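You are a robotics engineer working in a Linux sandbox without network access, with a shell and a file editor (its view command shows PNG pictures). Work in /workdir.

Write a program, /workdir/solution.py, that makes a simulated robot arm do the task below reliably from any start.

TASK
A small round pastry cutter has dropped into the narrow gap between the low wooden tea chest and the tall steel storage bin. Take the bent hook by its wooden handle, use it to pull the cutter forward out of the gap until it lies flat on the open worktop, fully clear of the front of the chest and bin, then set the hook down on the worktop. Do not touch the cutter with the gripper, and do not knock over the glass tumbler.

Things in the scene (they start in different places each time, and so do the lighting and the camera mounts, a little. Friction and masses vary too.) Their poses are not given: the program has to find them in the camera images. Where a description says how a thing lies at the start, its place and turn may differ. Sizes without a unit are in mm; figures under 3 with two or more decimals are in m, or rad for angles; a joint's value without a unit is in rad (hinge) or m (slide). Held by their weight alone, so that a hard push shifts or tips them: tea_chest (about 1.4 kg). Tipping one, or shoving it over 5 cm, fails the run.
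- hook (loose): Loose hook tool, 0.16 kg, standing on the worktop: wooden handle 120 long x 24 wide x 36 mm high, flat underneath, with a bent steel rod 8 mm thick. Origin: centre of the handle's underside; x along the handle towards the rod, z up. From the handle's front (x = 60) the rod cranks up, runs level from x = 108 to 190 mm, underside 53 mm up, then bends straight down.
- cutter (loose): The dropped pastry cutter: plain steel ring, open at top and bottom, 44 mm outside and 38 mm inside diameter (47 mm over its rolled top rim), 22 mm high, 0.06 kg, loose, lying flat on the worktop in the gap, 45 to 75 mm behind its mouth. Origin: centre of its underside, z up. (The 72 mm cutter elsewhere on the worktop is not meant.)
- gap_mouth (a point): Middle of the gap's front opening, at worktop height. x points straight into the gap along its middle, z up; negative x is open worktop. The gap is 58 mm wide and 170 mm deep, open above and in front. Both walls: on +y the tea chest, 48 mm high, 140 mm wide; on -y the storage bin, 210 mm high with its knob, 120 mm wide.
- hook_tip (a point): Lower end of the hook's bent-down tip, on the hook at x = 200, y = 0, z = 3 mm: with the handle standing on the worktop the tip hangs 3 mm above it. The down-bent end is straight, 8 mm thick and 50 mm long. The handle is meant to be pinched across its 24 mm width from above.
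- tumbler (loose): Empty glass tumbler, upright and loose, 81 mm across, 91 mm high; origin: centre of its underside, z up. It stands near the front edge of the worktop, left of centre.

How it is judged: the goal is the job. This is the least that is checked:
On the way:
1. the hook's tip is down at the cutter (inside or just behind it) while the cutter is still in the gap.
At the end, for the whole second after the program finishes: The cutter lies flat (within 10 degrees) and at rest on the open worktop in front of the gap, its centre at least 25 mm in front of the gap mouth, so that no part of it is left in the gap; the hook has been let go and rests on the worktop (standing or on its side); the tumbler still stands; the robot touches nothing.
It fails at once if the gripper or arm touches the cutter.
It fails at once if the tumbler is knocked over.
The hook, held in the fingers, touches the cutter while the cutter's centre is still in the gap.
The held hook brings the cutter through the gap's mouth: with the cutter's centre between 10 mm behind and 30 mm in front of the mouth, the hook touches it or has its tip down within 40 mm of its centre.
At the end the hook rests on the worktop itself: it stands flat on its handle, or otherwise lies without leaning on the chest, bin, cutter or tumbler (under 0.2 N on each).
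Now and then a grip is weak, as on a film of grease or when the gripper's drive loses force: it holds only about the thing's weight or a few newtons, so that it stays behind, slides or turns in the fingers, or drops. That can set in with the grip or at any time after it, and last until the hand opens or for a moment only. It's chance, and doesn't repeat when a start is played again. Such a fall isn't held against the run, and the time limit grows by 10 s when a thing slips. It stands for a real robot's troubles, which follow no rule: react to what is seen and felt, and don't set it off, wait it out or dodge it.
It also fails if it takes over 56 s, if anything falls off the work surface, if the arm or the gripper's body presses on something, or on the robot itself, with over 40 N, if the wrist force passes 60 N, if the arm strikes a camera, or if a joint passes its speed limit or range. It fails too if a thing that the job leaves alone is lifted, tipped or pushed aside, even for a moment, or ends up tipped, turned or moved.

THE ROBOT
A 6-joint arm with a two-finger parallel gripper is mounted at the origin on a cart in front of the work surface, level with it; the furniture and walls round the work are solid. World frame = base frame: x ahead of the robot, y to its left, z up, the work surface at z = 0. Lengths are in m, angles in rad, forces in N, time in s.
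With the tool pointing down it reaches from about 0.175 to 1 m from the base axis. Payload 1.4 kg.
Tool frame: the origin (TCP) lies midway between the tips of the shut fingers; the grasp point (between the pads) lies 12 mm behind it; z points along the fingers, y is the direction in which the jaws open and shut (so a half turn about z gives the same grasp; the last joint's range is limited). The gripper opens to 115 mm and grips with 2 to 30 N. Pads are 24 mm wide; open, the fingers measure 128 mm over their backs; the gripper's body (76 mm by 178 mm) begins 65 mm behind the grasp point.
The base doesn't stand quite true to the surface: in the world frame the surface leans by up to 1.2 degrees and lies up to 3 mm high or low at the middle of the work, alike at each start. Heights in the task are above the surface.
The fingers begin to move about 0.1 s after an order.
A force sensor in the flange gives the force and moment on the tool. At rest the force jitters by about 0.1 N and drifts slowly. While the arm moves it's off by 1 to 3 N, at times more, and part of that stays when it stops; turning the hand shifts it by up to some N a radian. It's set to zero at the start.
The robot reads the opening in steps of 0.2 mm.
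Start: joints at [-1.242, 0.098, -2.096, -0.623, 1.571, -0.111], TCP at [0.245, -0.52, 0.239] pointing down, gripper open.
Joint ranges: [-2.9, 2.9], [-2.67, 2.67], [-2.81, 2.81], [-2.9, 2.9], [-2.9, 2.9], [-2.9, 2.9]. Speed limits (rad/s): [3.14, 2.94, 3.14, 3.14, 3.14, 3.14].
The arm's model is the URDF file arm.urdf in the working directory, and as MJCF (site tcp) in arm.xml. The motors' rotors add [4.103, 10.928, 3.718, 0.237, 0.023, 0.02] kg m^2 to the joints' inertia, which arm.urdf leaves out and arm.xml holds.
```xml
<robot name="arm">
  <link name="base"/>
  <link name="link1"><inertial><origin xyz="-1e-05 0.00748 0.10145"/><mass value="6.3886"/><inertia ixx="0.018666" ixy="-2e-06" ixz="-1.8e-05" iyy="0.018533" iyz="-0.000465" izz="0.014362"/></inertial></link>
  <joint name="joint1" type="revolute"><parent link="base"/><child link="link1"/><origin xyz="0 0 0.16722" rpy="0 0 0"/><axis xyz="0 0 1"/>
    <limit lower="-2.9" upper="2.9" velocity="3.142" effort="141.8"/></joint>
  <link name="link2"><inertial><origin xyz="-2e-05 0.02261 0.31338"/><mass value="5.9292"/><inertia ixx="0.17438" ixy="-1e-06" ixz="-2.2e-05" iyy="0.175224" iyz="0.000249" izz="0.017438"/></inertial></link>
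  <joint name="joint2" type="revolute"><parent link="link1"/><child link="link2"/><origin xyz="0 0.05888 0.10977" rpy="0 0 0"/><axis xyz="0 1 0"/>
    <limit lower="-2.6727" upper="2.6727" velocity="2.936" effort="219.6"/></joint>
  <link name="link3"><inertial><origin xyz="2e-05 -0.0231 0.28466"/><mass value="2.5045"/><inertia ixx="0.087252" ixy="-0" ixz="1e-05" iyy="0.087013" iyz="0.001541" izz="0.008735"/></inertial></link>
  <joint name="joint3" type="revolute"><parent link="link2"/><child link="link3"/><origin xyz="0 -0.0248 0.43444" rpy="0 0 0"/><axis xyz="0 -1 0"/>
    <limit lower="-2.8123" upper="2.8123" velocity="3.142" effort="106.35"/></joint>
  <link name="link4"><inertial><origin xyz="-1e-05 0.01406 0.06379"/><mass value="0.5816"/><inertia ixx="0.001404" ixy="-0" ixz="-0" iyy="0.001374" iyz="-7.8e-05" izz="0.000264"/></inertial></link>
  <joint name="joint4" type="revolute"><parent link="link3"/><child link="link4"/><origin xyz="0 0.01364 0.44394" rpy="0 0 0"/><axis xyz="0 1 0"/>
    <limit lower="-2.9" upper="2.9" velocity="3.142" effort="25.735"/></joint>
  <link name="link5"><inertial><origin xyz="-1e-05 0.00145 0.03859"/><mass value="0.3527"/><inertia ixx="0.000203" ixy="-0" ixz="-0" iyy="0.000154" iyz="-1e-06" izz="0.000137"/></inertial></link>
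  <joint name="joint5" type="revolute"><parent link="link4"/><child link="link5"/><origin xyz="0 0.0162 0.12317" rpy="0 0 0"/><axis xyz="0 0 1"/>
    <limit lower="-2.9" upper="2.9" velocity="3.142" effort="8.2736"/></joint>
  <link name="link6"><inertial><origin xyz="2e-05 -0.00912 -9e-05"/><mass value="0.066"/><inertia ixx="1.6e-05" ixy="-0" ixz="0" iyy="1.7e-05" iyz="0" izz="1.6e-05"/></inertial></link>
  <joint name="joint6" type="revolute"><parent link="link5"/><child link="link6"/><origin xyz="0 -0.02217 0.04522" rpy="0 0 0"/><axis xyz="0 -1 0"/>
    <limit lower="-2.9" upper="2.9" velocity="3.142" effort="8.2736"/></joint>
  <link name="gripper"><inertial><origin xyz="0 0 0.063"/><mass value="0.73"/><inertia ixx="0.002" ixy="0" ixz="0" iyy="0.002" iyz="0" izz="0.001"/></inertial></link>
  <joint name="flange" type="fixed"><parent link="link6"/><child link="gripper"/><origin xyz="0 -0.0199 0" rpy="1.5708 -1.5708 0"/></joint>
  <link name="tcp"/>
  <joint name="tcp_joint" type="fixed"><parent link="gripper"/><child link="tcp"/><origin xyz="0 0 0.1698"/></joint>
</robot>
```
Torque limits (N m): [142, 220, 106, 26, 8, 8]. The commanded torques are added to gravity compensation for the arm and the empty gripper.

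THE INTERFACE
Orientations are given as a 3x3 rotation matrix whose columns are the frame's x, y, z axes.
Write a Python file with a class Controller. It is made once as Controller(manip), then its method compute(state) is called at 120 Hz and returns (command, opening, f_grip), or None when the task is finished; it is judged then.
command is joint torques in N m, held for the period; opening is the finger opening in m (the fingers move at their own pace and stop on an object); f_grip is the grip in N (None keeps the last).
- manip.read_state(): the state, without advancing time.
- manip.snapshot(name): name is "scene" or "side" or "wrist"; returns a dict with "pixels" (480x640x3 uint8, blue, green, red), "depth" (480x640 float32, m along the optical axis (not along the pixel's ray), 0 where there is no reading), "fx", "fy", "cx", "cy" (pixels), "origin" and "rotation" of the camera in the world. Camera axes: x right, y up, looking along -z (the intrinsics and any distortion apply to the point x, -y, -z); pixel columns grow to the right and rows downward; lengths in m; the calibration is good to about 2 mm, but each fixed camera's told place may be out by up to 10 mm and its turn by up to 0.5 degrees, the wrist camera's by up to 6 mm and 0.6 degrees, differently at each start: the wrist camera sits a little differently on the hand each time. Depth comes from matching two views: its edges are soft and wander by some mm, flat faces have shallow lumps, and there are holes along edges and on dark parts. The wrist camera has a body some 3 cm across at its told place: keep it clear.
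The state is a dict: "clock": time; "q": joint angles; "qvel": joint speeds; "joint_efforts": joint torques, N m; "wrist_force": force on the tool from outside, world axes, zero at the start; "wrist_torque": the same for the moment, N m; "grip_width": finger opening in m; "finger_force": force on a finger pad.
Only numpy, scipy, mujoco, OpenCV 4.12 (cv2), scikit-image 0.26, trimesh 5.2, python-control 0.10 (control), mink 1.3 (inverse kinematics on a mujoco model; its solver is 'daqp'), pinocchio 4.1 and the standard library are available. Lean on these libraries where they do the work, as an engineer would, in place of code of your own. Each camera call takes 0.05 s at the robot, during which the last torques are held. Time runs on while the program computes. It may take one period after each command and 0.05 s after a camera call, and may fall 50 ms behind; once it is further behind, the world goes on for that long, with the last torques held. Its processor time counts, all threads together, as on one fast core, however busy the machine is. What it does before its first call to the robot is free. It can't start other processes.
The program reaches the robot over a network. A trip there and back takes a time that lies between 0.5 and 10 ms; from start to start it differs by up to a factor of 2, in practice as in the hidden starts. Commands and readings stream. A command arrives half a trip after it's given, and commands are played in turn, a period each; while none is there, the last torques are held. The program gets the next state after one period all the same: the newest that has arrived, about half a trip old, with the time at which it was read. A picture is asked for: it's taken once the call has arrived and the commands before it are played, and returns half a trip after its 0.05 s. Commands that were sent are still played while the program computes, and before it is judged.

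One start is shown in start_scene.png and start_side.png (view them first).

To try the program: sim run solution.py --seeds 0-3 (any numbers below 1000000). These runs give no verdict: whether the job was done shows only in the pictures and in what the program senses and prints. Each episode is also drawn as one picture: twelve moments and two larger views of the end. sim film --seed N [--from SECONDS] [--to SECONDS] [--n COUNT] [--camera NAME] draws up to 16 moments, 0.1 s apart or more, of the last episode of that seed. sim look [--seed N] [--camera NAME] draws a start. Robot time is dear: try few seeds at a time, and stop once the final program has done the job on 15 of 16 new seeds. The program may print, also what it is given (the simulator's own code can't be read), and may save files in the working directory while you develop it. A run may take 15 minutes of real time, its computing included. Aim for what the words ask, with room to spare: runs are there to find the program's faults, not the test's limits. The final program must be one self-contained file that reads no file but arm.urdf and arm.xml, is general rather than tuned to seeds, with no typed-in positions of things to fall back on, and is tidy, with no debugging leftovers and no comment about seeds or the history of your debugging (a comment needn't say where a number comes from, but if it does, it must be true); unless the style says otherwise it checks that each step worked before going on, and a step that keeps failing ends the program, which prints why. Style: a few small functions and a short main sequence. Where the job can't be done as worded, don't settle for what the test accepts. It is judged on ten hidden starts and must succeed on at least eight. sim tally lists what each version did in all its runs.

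View /workdir/start_scene.png

View /workdir/start_side.png

```bash
cd /workdir; ls -la; cat arm.xml; sim --help; sim run --help; sim look --help; nproc
```

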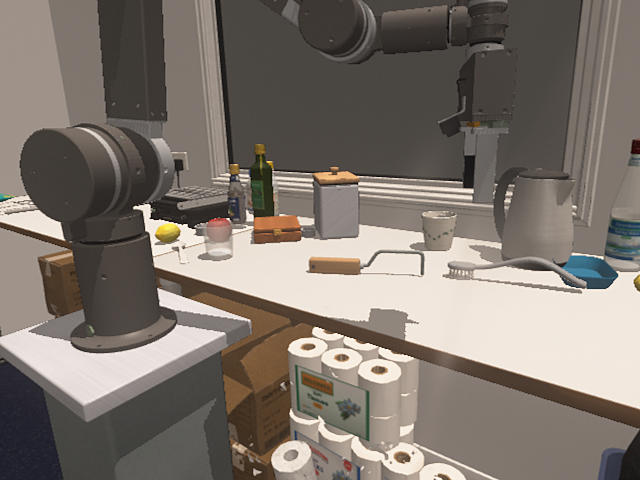

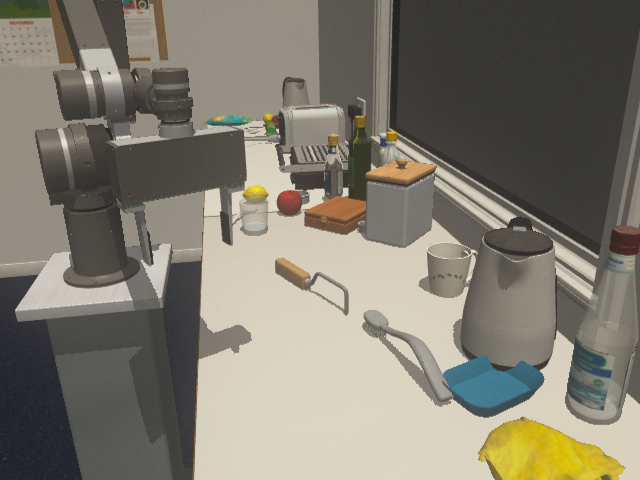

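```text
total 868
drwxr-xr-x  3 agent agent   4096 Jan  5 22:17 .
drwxr-xr-x 23 root  root    4096 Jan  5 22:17 ..
-rw-r--r--  1 agent agent   3050 Jan  1  1970 arm.urdf
-rw-r--r--  1 agent agent   2087 Jan  1  1970 arm.xml
drwxr-xr-x  2 agent agent   4096 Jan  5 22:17 pics
-rw-r--r--  1 agent agent 424845 Jan  1  1970 start_scene.png
-rw-r--r--  1 agent agent 441896 Jan  1  1970 start_side.png
<mujoco model="arm">
  <compiler angle="radian" eulerseq="XYZ"/>
  <worldbody>
    <body name="link1" pos="0 0 0.16722" euler="0 0 0">
      <joint name="joint1" axis="0 0 1" range="-2.9 2.9" armature="4.1"/>
      <inertial pos="-1e-05 0.00748 0.10145" mass="6.3886" fullinertia="0.018666 0.018533 0.014362 -2e-06 -1.8e-05 -0.000465"/>
      <body name="link2" pos="0 0.05888 0.10977" euler="0 0 0">
        <joint name="joint2" axis="0 1 0" range="-2.6727 2.6727" armature="10.9"/>
        <inertial pos="-2e-05 0.02261 0.31338" mass="5.9292" fullinertia="0.17438 0.175224 0.017438 -1e-06 -2.2e-05 0.000249"/>
        <body name="link3" pos="0 -0.0248 0.43444" euler="0 0 0">
          <joint name="joint3" axis="0 -1 0" range="-2.8123 2.8123" armature="3.72"/>
          <inertial pos="2e-05 -0.0231 0.28466" mass="2.5045" fullinertia="0.087252 0.087013 0.008735 -0 1e-05 0.001541"/>
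          <body name="link4" pos="0 0.01364 0.44394" euler="0 0 0">
            <joint name="joint4" axis="0 1 0" range="-2.9 2.9" armature="0.237"/>
            <inertial pos="-1e-05 0.01406 0.06379" mass="0.5816" fullinertia="0.001404 0.001374 0.000264 -0 -0 -7.8e-05"/>
            <body name="link5" pos="0 0.0162 0.12317" euler="0 0 0">
              <joint name="joint5" axis="0 0 1" range="-2.9 2.9" armature="0.0234"/>
              <inertial pos="-1e-05 0.00145 0.03859" mass="0.3527" fullinertia="0.000203 0.000154 0.000137 -0 -0 -1e-06"/>
              <body name="link6" pos="0 -0.02217 0.04522" euler="0 0 0">
                <joint name="joint6" axis="0 -1 0" range="-2.9 2.9" armature="0.0195"/>
                <inertial pos="2e-05 -0.00912 -9e-05" mass="0.066" fullinertia="1.6e-05 1.7e-05 1.6e-05 -0 0 0"/>
                <body name="gripper" pos="0 -0.0199 0" euler="1.5708 -1.5708 0">
                  <inertial pos="0 0 0.063" mass="0.73" diaginertia="0.002 0.002 0.001"/>
                  <site name="tcp" pos="0 0 0.1698"/>
                </body>
              </body>
            </body>
          </body>
        </body>
      </body>
    </body>
  </worldbody>
</mujoco>usage: sim [-h] {run,look,film,tally} ...

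positional arguments:
  {run,look,film,tally}

options:
  -h, --help            show this help message and exit
usage: sim run [-h] [--seeds SEEDS] [--film] program

positional arguments:
  program

options:
  -h, --help     show this help message and exit
  --seeds SEEDS
  --film
usage: sim look [-h] [--seed SEED] [--camera CAMERA]

options:
  -h, --help       show this help message and exit
  --seed SEED
  --camera CAMERA
4
```

```bash
cd /workdir; for s in 1 2 3; do sim look --seed $s; done; sim look --seed 1 --camera wrist; sim film --help; ls pics; sim tally
```

```text
picture: /workdir/pics/look_1.png
picture: /workdir/pics/look_2.png
picture: /workdir/pics/look_3.png
picture: /workdir/pics/look_4.png
usage: sim film [-h] [--seed SEED] [--from START] [--to STOP] [--n N]
                [--camera CAMERA]

options:
  -h, --help       show this help message and exit
  --seed SEED
  --from START
  --to STOP
  --n N
  --camera CAMERA
look_1.png
look_2.png
look_3.png
look_4.png
no runs yet
```

View /workdir/pics/look_1.png

View /workdir/pics/look_2.png

View /workdir/pics/look_3.png

View /workdir/pics/look_4.png

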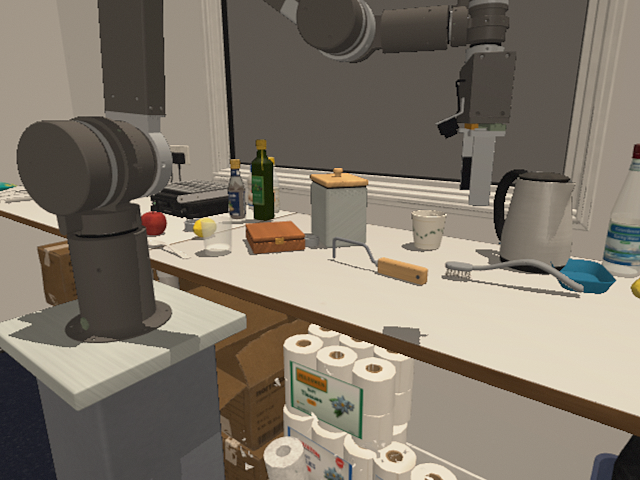

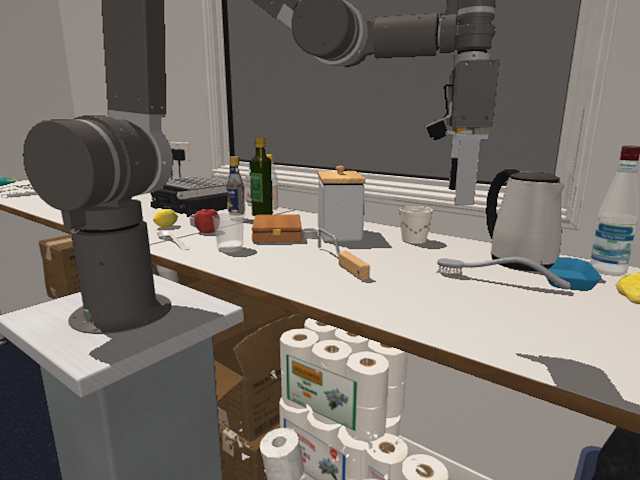

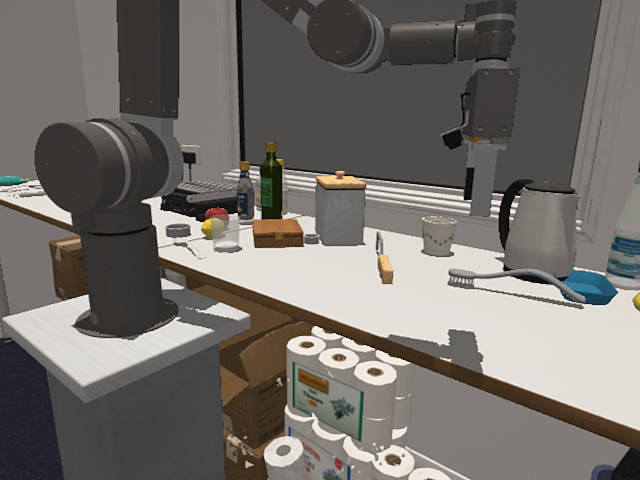

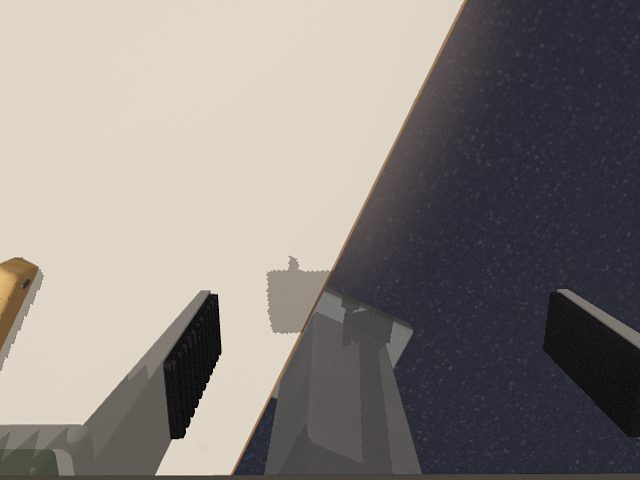

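```bash
cd /workdir; mkdir -p dev; cat > dev/grab.py <<'E'
import numpy as np, pickle, time
class Controller:
    def __init__(s, m):
        s.m=m
    def compute(s, st):
        d={n:s.m.snapshot(n) for n in ("scene","side","wrist")}
        d['state']=st
        print(st)
        for n in ("scene","side","wrist"): print(n,{k:v for k,v in d[n].items() if k not in('pixels','depth')})
        pickle.dump(d,open('/workdir/dev/start_%d.pkl'%(abs(d['scene']['origin'][0])*1e6),'wb'))
        return None
E
sim run dev/grab.py --seeds 0-1; ls dev
```

```text
seed 0: ran (1.45 s)
  peaks (forces smoothed over 0.04 s; joint_speed as a share of its limit): {'wrist_N': 0.08, 'joint_speed': 0.0}
  printed:
    {'clock': 0.0, 'q': array([-1.2424292 ,  0.09856328, -2.09710932, -0.62240828,  1.57079895,
           -0.11147488]), 'qvel': array([ 4.61721063e-04, -2.67032106e-04, -9.32210534e-04, -3.88111706e-04,
           -7.67305211e-04, -2.80848210e-05]), 'joint_efforts': array([ 1.59927580e-02, -1.73900270e+01,  1.41915626e+01, -2.29386851e+00,
            8.26077481e-04,  1.66212366e-03]), 'wrist_force': array([0., 0., 0.]), 'wrist_torque': array([-4.82734898e-05, -6.79223424e-04,  4.10869313e-04]), 'finger_force': 0.0, 'grip_width': 0.115184}
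    scene {'fx': 435.5136842077768, 'fy': 435.5136842077768, 'cx': 323.9547604354644, 'cy': 241.8238685896092, 'origin': array([-0.35451875, -0.73678065,  0.33517252]), 'rotation': array([[ 0.59993114,  0.23681197, -0.7642007 ],
           [-0.79878778,  0.12362769, -0.58877354],
           [-0.04495226,  0.96365776,  0.26333061]])}
    side {'fx': 564.7618873564215, 'fy': 564.7618873564215, 'cx': 317.54166218602154, 'cy': 243.3359352197955, 'origin': array([ 0.30603934, -1.27356004,  0.5153717 ]), 'rotation': array([[ 0.98423008,  0.0933134 , -0.15027895],
           [-0.17378528,  0.35152658, -0.91990637],
           [-0.03301255,  0.93151579,  0.36219953]])}
    wrist {'fx': 454.4140429837151, 'fy': 454.4140429837151, 'cx': 323.6955575753919, 'cy': 237.71394521289355, 'origin': array([ 0.29583694, -0.57006381,  0.3853387 ]), 'rotation': array([[-9.04526756e-01,  4.12881189e-01,  1.06585511e-01],
           [-4.26416262e-01, -8.76235466e-01, -2.24456188e-01],
           [ 7.20267347e-04, -2.48476423e-01,  9.68637677e-01]])}
seed 1: ran (1.45 s)
  peaks (forces smoothed over 0.04 s; joint_speed as a share of its limit): {'wrist_N': 0.08, 'joint_speed': 0.0}
  printed:
    {'clock': 0.0, 'q': array([-1.2423943 ,  0.09859527, -2.097158  , -0.62244302,  1.57080881,
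           -0.11138256]), 'qvel': array([-1.73153943e-04,  1.80510496e-04, -7.96802640e-04, -4.42241370e-05,
            9.99353757e-04,  7.72981640e-04]), 'joint_efforts': array([ 1.68756497e-02, -1.73953658e+01,  1.41935776e+01, -2.29326388e+00,
            5.32509736e-03,  3.82496699e-03]), 'wrist_force': array([0., 0., 0.]), 'wrist_torque': array([0.00787259, 0.00524809, 0.00296648]), 'finger_force': 0.0, 'grip_width': 0.115184}
    scene {'fx': 435.5136842077768, 'fy': 435.5136842077768, 'cx': 323.9547604354644, 'cy': 241.8238685896092, 'origin': array([-0.3366255, -0.7172185,  0.3340332]), 'rotation': array([[ 0.60575882,  0.21928505, -0.76483352],
           [-0.79549899,  0.14829581, -0.58752848],
           [-0.01541461,  0.96432485,  0.26427253]])}
    side {'fx': 564.7618873564215, 'fy': 564.7618873564215, 'cx': 317.54166218602154, 'cy': 243.3359352197955, 'origin': array([ 0.32390421, -1.26916774,  0.53896117]), 'rotation': array([[ 0.98690186,  0.08138504, -0.1392882 ],
           [-0.1600831 ,  0.38726575, -0.90796401],
           [-0.01995314,  0.91836905,  0.39522166]])}
    wrist {'fx': 454.4140429837151, 'fy': 454.4140429837151, 'cx': 323.6955575753919, 'cy': 237.71394521289355, 'origin': array([ 0.29584609, -0.5700606 ,  0.38534128]), 'rotation': array([[-9.04526756e-01,  4.12881189e-01,  1.06585511e-01],
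           [-4.26416262e-01, -8.76235466e-01, -2.24456188e-01],
           [ 7.20267347e-04, -2.48476423e-01,  9.68637677e-01]])}
2 run
grab.py
start_336625.pkl
start_354518.pkl
```

```bash
cd /workdir; cat > dev/v.py <<'E'
import numpy as np, pickle, cv2, mujoco
np.set_printoptions(precision=4,suppress=True,linewidth=150)
def cloud(s):
    v,u=np.mgrid[:480,:640]; d=s['depth']
    p=np.stack([(u-s['cx'])/s['fx']*d,-(v-s['cy'])/s['fy']*d,-d],-1)
    return p@s['rotation'].T+s['origin']
def top(snaps,x=(0.1,1.1),y=(-0.8,0.6),res=0.002,zmax=0.25):
    H=int((x[1]-x[0])/res);W=int((y[1]-y[0])/res)
    im=np.zeros((H,W,3),np.uint8);hm=im.copy()
    P=np.concatenate([cloud(s)[s['depth']>0] for s in snaps]);C=np.concatenate([s['pixels'][s['depth']>0] for s in snaps])
    o=np.argsort(P[:,2]);P=P[o];C=C[o]
    i=((x[1]-P[:,0])/res).astype(int);j=((y[1]-P[:,1])/res).astype(int)
    k=(i>=0)&(i<H)&(j>=0)&(j<W)&(P[:,2]>-.05)&(P[:,2]<.4)
    im[i[k],j[k]]=C[k]
    hm[i[k],j[k]]=cv2.applyColorMap(np.clip((P[k,2]+.02)/zmax*255,0,255).astype(np.uint8),cv2.COLORMAP_TURBO)[:,0]
    for a in (im,hm):
        for X in np.arange(np.ceil(x[0]*10)/10,x[1],.1): cv2.putText(a,'%.1f'%X,(0,int((x[1]-X)/res)),0,.4,(0,0,255))
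        for Y in np.arange(np.ceil(y[0]*10)/10,y[1],.1): cv2.putText(a,'|%.1f'%Y,(int((y[1]-Y)/res),H-3),0,.4,(0,0,255))
    return np.hstack([im,hm])
E
cat > dev/a.py <<'E'
from v import *
import glob
o=[]
for f in glob.glob('start_*.pkl'):
    d=pickle.load(open(f,'rb')); o.append(top([d['scene'],d['side']]))
cv2.imwrite('o.png',np.vstack(o))
cv2.imwrite('o2.png',np.hstack([cv2.applyColorMap(np.clip(d[n]['depth']*k,0,255).astype(np.uint8),cv2.COLORMAP_TURBO) for n,k in (('scene',120),('side',120),('wrist',400))]))
m=mujoco.MjModel.from_xml_path('../arm.xml');D=mujoco.MjData(m);D.qpos[:]=d['state']['q'];mujoco.mj_forward(m,D)
R=D.site_xmat[0].reshape(3,3);p=D.site_xpos[0];print(p,R);print(R.T@(d['wrist']['origin']-p),R.T@d['wrist']['rotation'])
E
cd dev; python a.py
```

View /workdir/dev/o.png

View /workdir/dev/o2.png

```text
[ 0.2446 -0.5195  0.2373] [[ 0.4257 -0.9048 -0.0008]
 [-0.9048 -0.4257  0.0024]
 [-0.0025 -0.0003 -1.    ]]
[ 0.0672 -0.0249 -0.1482] [[ 0.0007  0.9693  0.2461]
 [ 1.     -0.0005 -0.0012]
 [-0.001   0.2461 -0.9693]]
```

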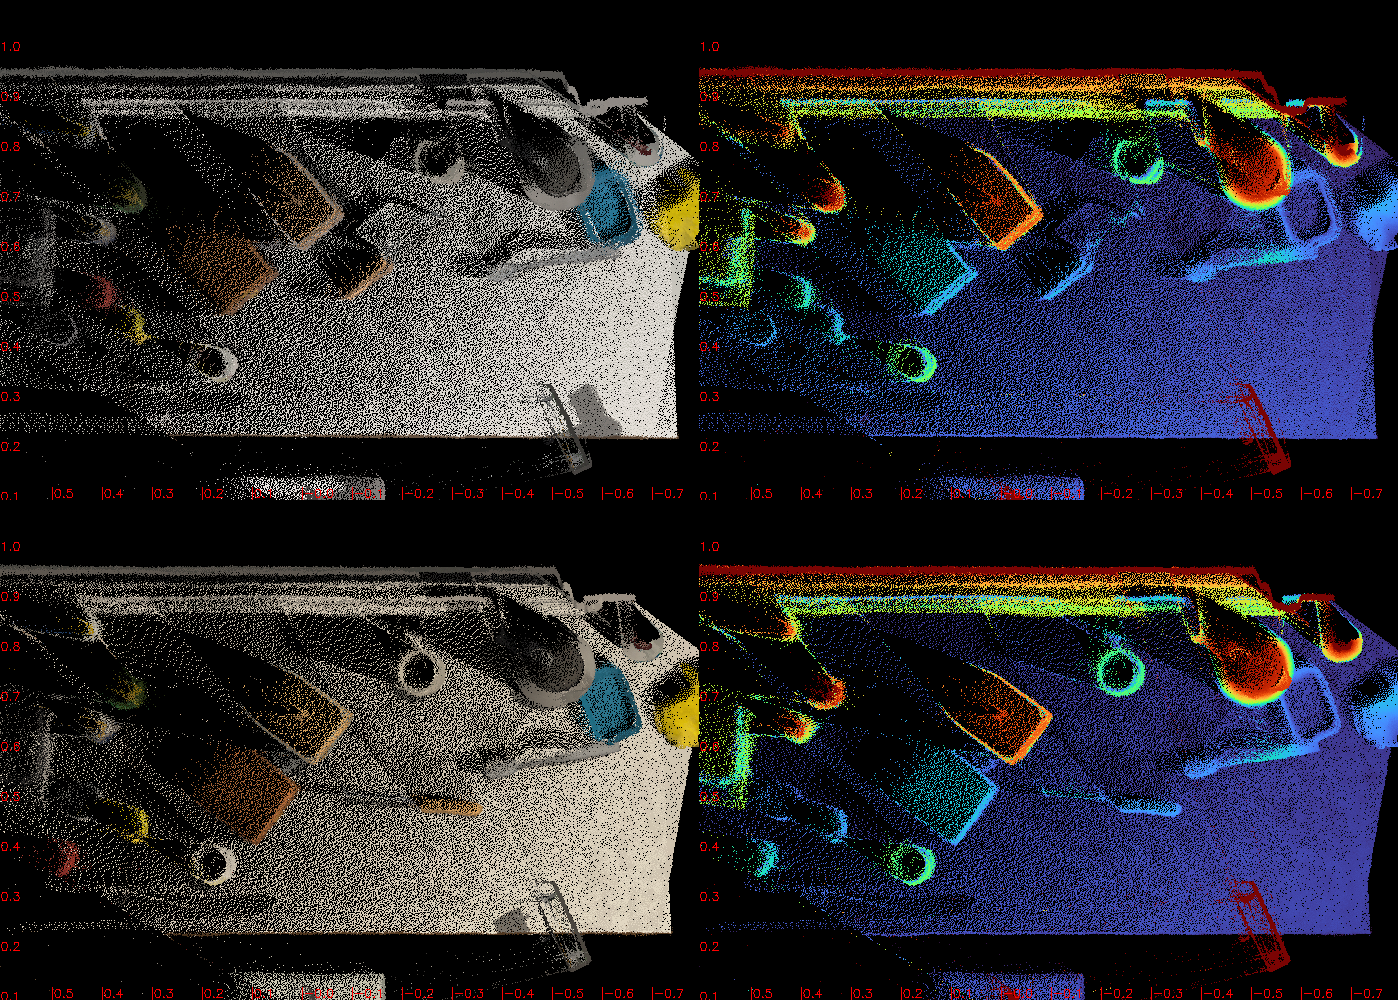

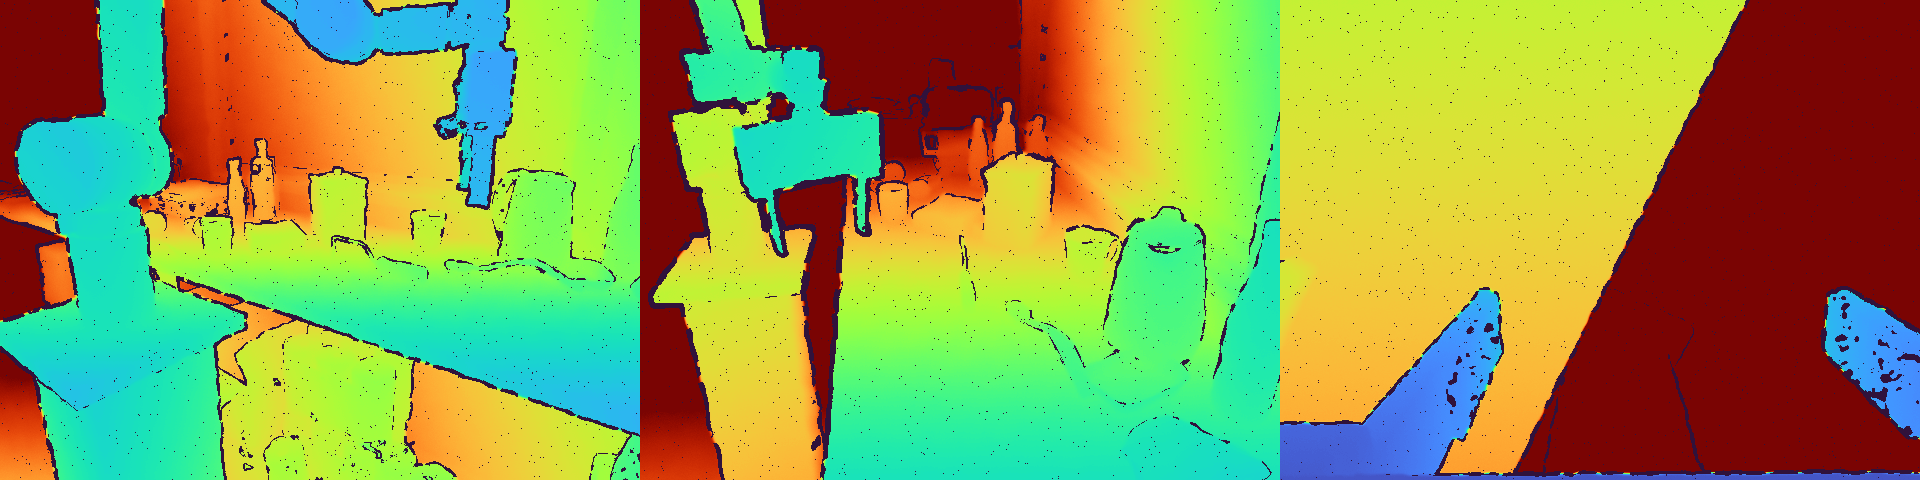

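```bash
cd /workdir; for s in $(seq 4 19); do sim look --seed $s --camera side >/dev/null; done; python - <<'E'
import cv2,numpy as np
I=[cv2.imread(f'pics/look_{i}.png')[120:400,170:530] for i in range(5,21)]
cv2.imwrite('dev/o.png',np.vstack([np.hstack(I[i:i+4]) for i in range(0,16,4)]))
E
cat > dev/grab.py <<'E'
import numpy as np, pickle, mujoco
from scipy.spatial.transform import Rotation as Rot
DT=1/120
def down(yaw): return Rot.from_euler('xz',[np.pi,yaw]).as_matrix()
class Controller:
    def __init__(s, m):
        s.manip=m; s.m=mujoco.MjModel.from_xml_path('arm.xml'); s.m.opt.gravity[:]=0; s.d=mujoco.MjData(s.m)
        s.st=m.read_state(); s.q=s.st['q'].copy(); s.v=np.zeros(6); s.a=np.zeros(6); s.I=np.zeros(6); s.g=s.run(); s.log=[]
    def fk(s,q):
        s.d.qpos[:]=q; mujoco.mj_kinematics(s.m,s.d); mujoco.mj_comPos(s.m,s.d)
        return s.d.site_xpos[0].copy(), s.d.site_xmat[0].reshape(3,3).copy()
    def ik(s,p,R,q):
        q=q.copy();J=np.zeros((6,6))
        for _ in range(2):
            a,B=s.fk(q); mujoco.mj_jacSite(s.m,s.d,J[:3],J[3:],0)
            q+=np.linalg.solve(J,np.r_[p-a,Rot.from_matrix(R@B.T).as_rotvec()])
        return q
    def move(s,g,T):
        a=s.pose; g=np.array(g); n=int(T/DT)
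        for i in range(1,n+50):
            u=min(i/n,1); x=a+(g-a)*u**3*(10-15*u+6*u*u)
            q=s.ik(x[:3],down(x[3]),s.q); v=(q-s.q)/DT; s.a=(v-s.v)/DT; s.v=v; s.q=q
            yield
        s.pose=g
    def run(s):
        p,R=s.fk(s.q); s.pose=np.r_[p,np.arctan2(R[1,0],R[0,0])]; s.q=s.ik(p,down(s.pose[3]),s.q)
        sc=s.manip.snapshot('scene'); out=[]
        for g,T in (([.42,-.1,.45,0],2),([.52,-.02,.27,.8],1.5),([.6,.08,.27,.8-np.pi],2.6),([.5,-.2,.25,-1.57],1.5)):
            yield from s.move(g,T)
            w=s.manip.snapshot('wrist'); w['q']=s.st['q']; out.append(w)
        pickle.dump((out,s.log),open('/workdir/dev/w_%d.pkl'%(abs(sc['origin'][0])*1e6),'wb'))
    def compute(s, st):
        s.st=st
        try: next(s.g)
        except StopIteration: return None
        s.d.qpos[:]=st['q']; s.d.qvel[:]=s.v; mujoco.mj_forward(s.m,s.d)
        e=s.q-s.v*DT*1.5-st['q']; ev=s.v-s.a*DT-st['qvel']
        Kp=np.array([3500,7000,2800,220,25,20.]);Kd=np.array([240,500,190,13,1.1,.9])
        s.I+=Kp*e*4*DT
        ff=np.zeros(6); mujoco.mj_mulM(s.m,s.d,ff,s.a)
        tau=ff+s.d.qfrc_bias+Kp*e+Kd*ev+s.I
        s.log.append(np.r_[st['clock'],e,s.v,tau-ff-s.d.qfrc_bias,st['wrist_force'],st['wrist_torque']])
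        return tau,.115,None
E
sim run dev/grab.py --seeds 0-1; python -c "import matplotlib; print(1)"
```

View /workdir/dev/o.png

```text
seed 0: ran (10.79 s)
  peaks (forces smoothed over 0.04 s; joint_speed as a share of its limit): {'wrist_N': 0.61, 'joint_speed': 0.76}
seed 1: ran (10.79 s)
  peaks (forces smoothed over 0.04 s; joint_speed as a share of its limit): {'wrist_N': 0.61, 'joint_speed': 0.77}
seed 0 drawn, picture: /workdir/pics/film_4_0.png
seed 1 drawn, picture: /workdir/pics/film_4_1.png
2 run
1
```

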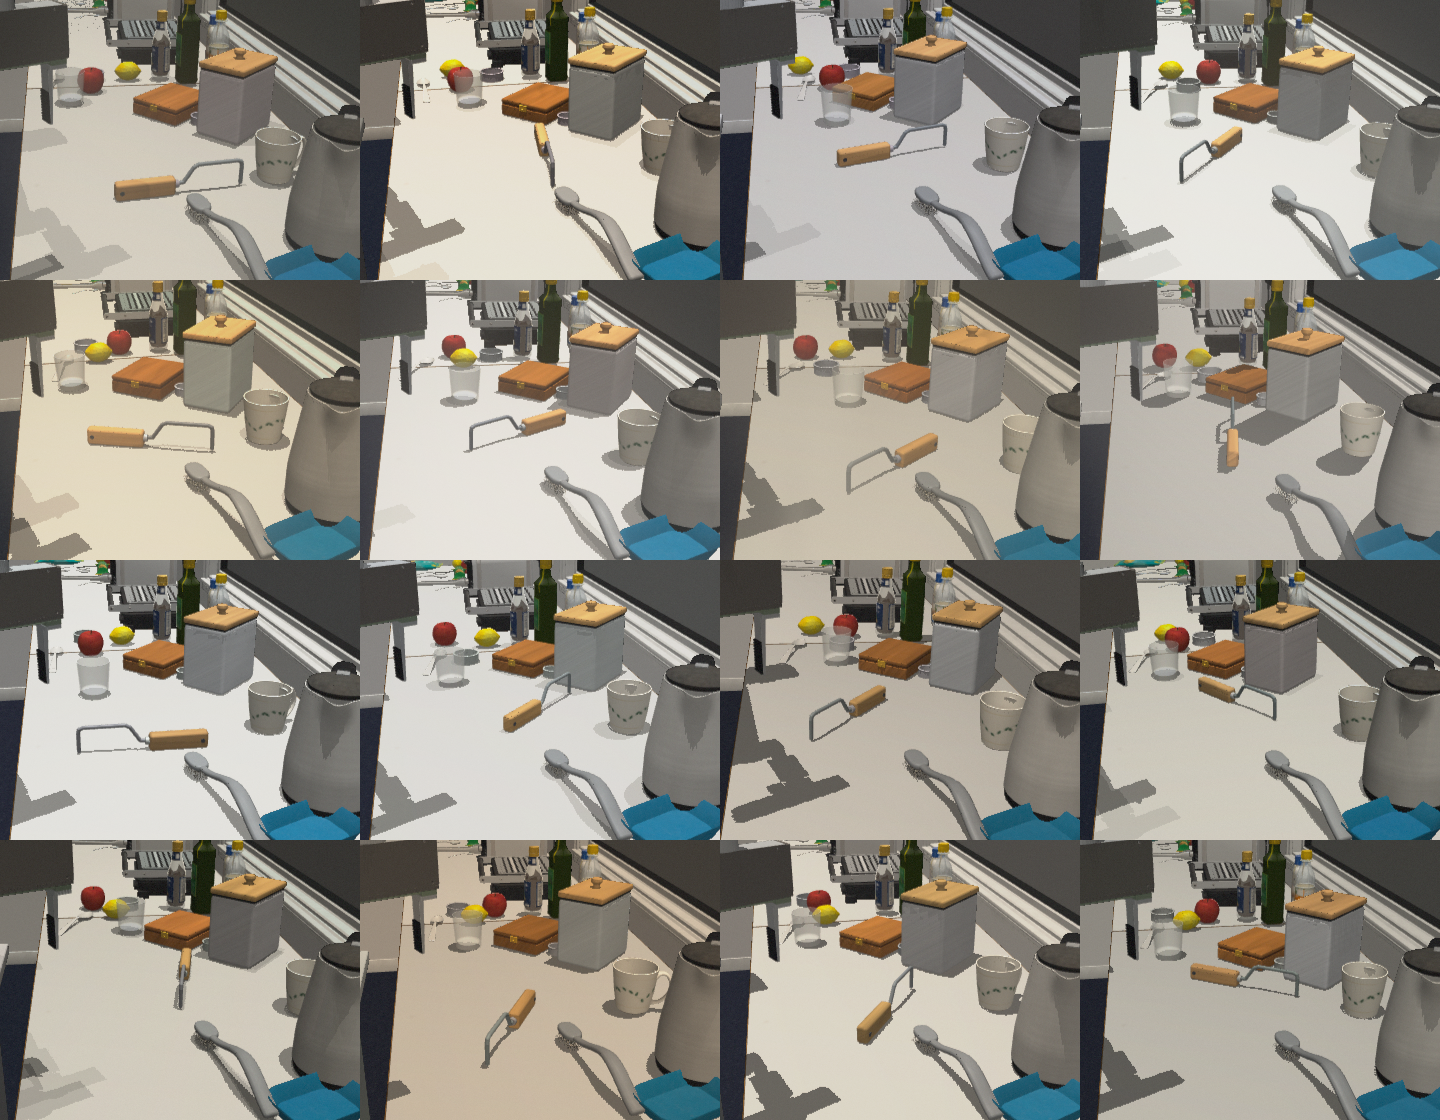

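```bash
cd /workdir/dev; cat > a.py <<'E'
from v import *
import glob, matplotlib.pyplot as plt
o=[]
for f in sorted(glob.glob('w_*.pkl')):
    S,L=pickle.load(open(f,'rb'))
    o.append(np.hstack([s['pixels'] for s in S]))
    o.append(np.hstack([cv2.applyColorMap(np.clip((cloud(s)[...,2]+.015)/.08*255,0,255).astype(np.uint8),cv2.COLORMAP_TURBO)*(s['depth']>0)[...,None] for s in S]))
cv2.imwrite('o.png',np.vstack(o))
L=np.array(L);f,a=plt.subplots(4,figsize=(14,12))
a[0].plot(L[:,0],L[:,1:7]);a[0].legend('123456');a[1].plot(L[:,0],L[:,13:19]);a[2].plot(L[:,0],L[:,19:22]);a[3].plot(L[:,0],L[:,22:25]);plt.savefig('o2.png')
E
python a.py
```

View /workdir/dev/o.png

View /workdir/dev/o2.png

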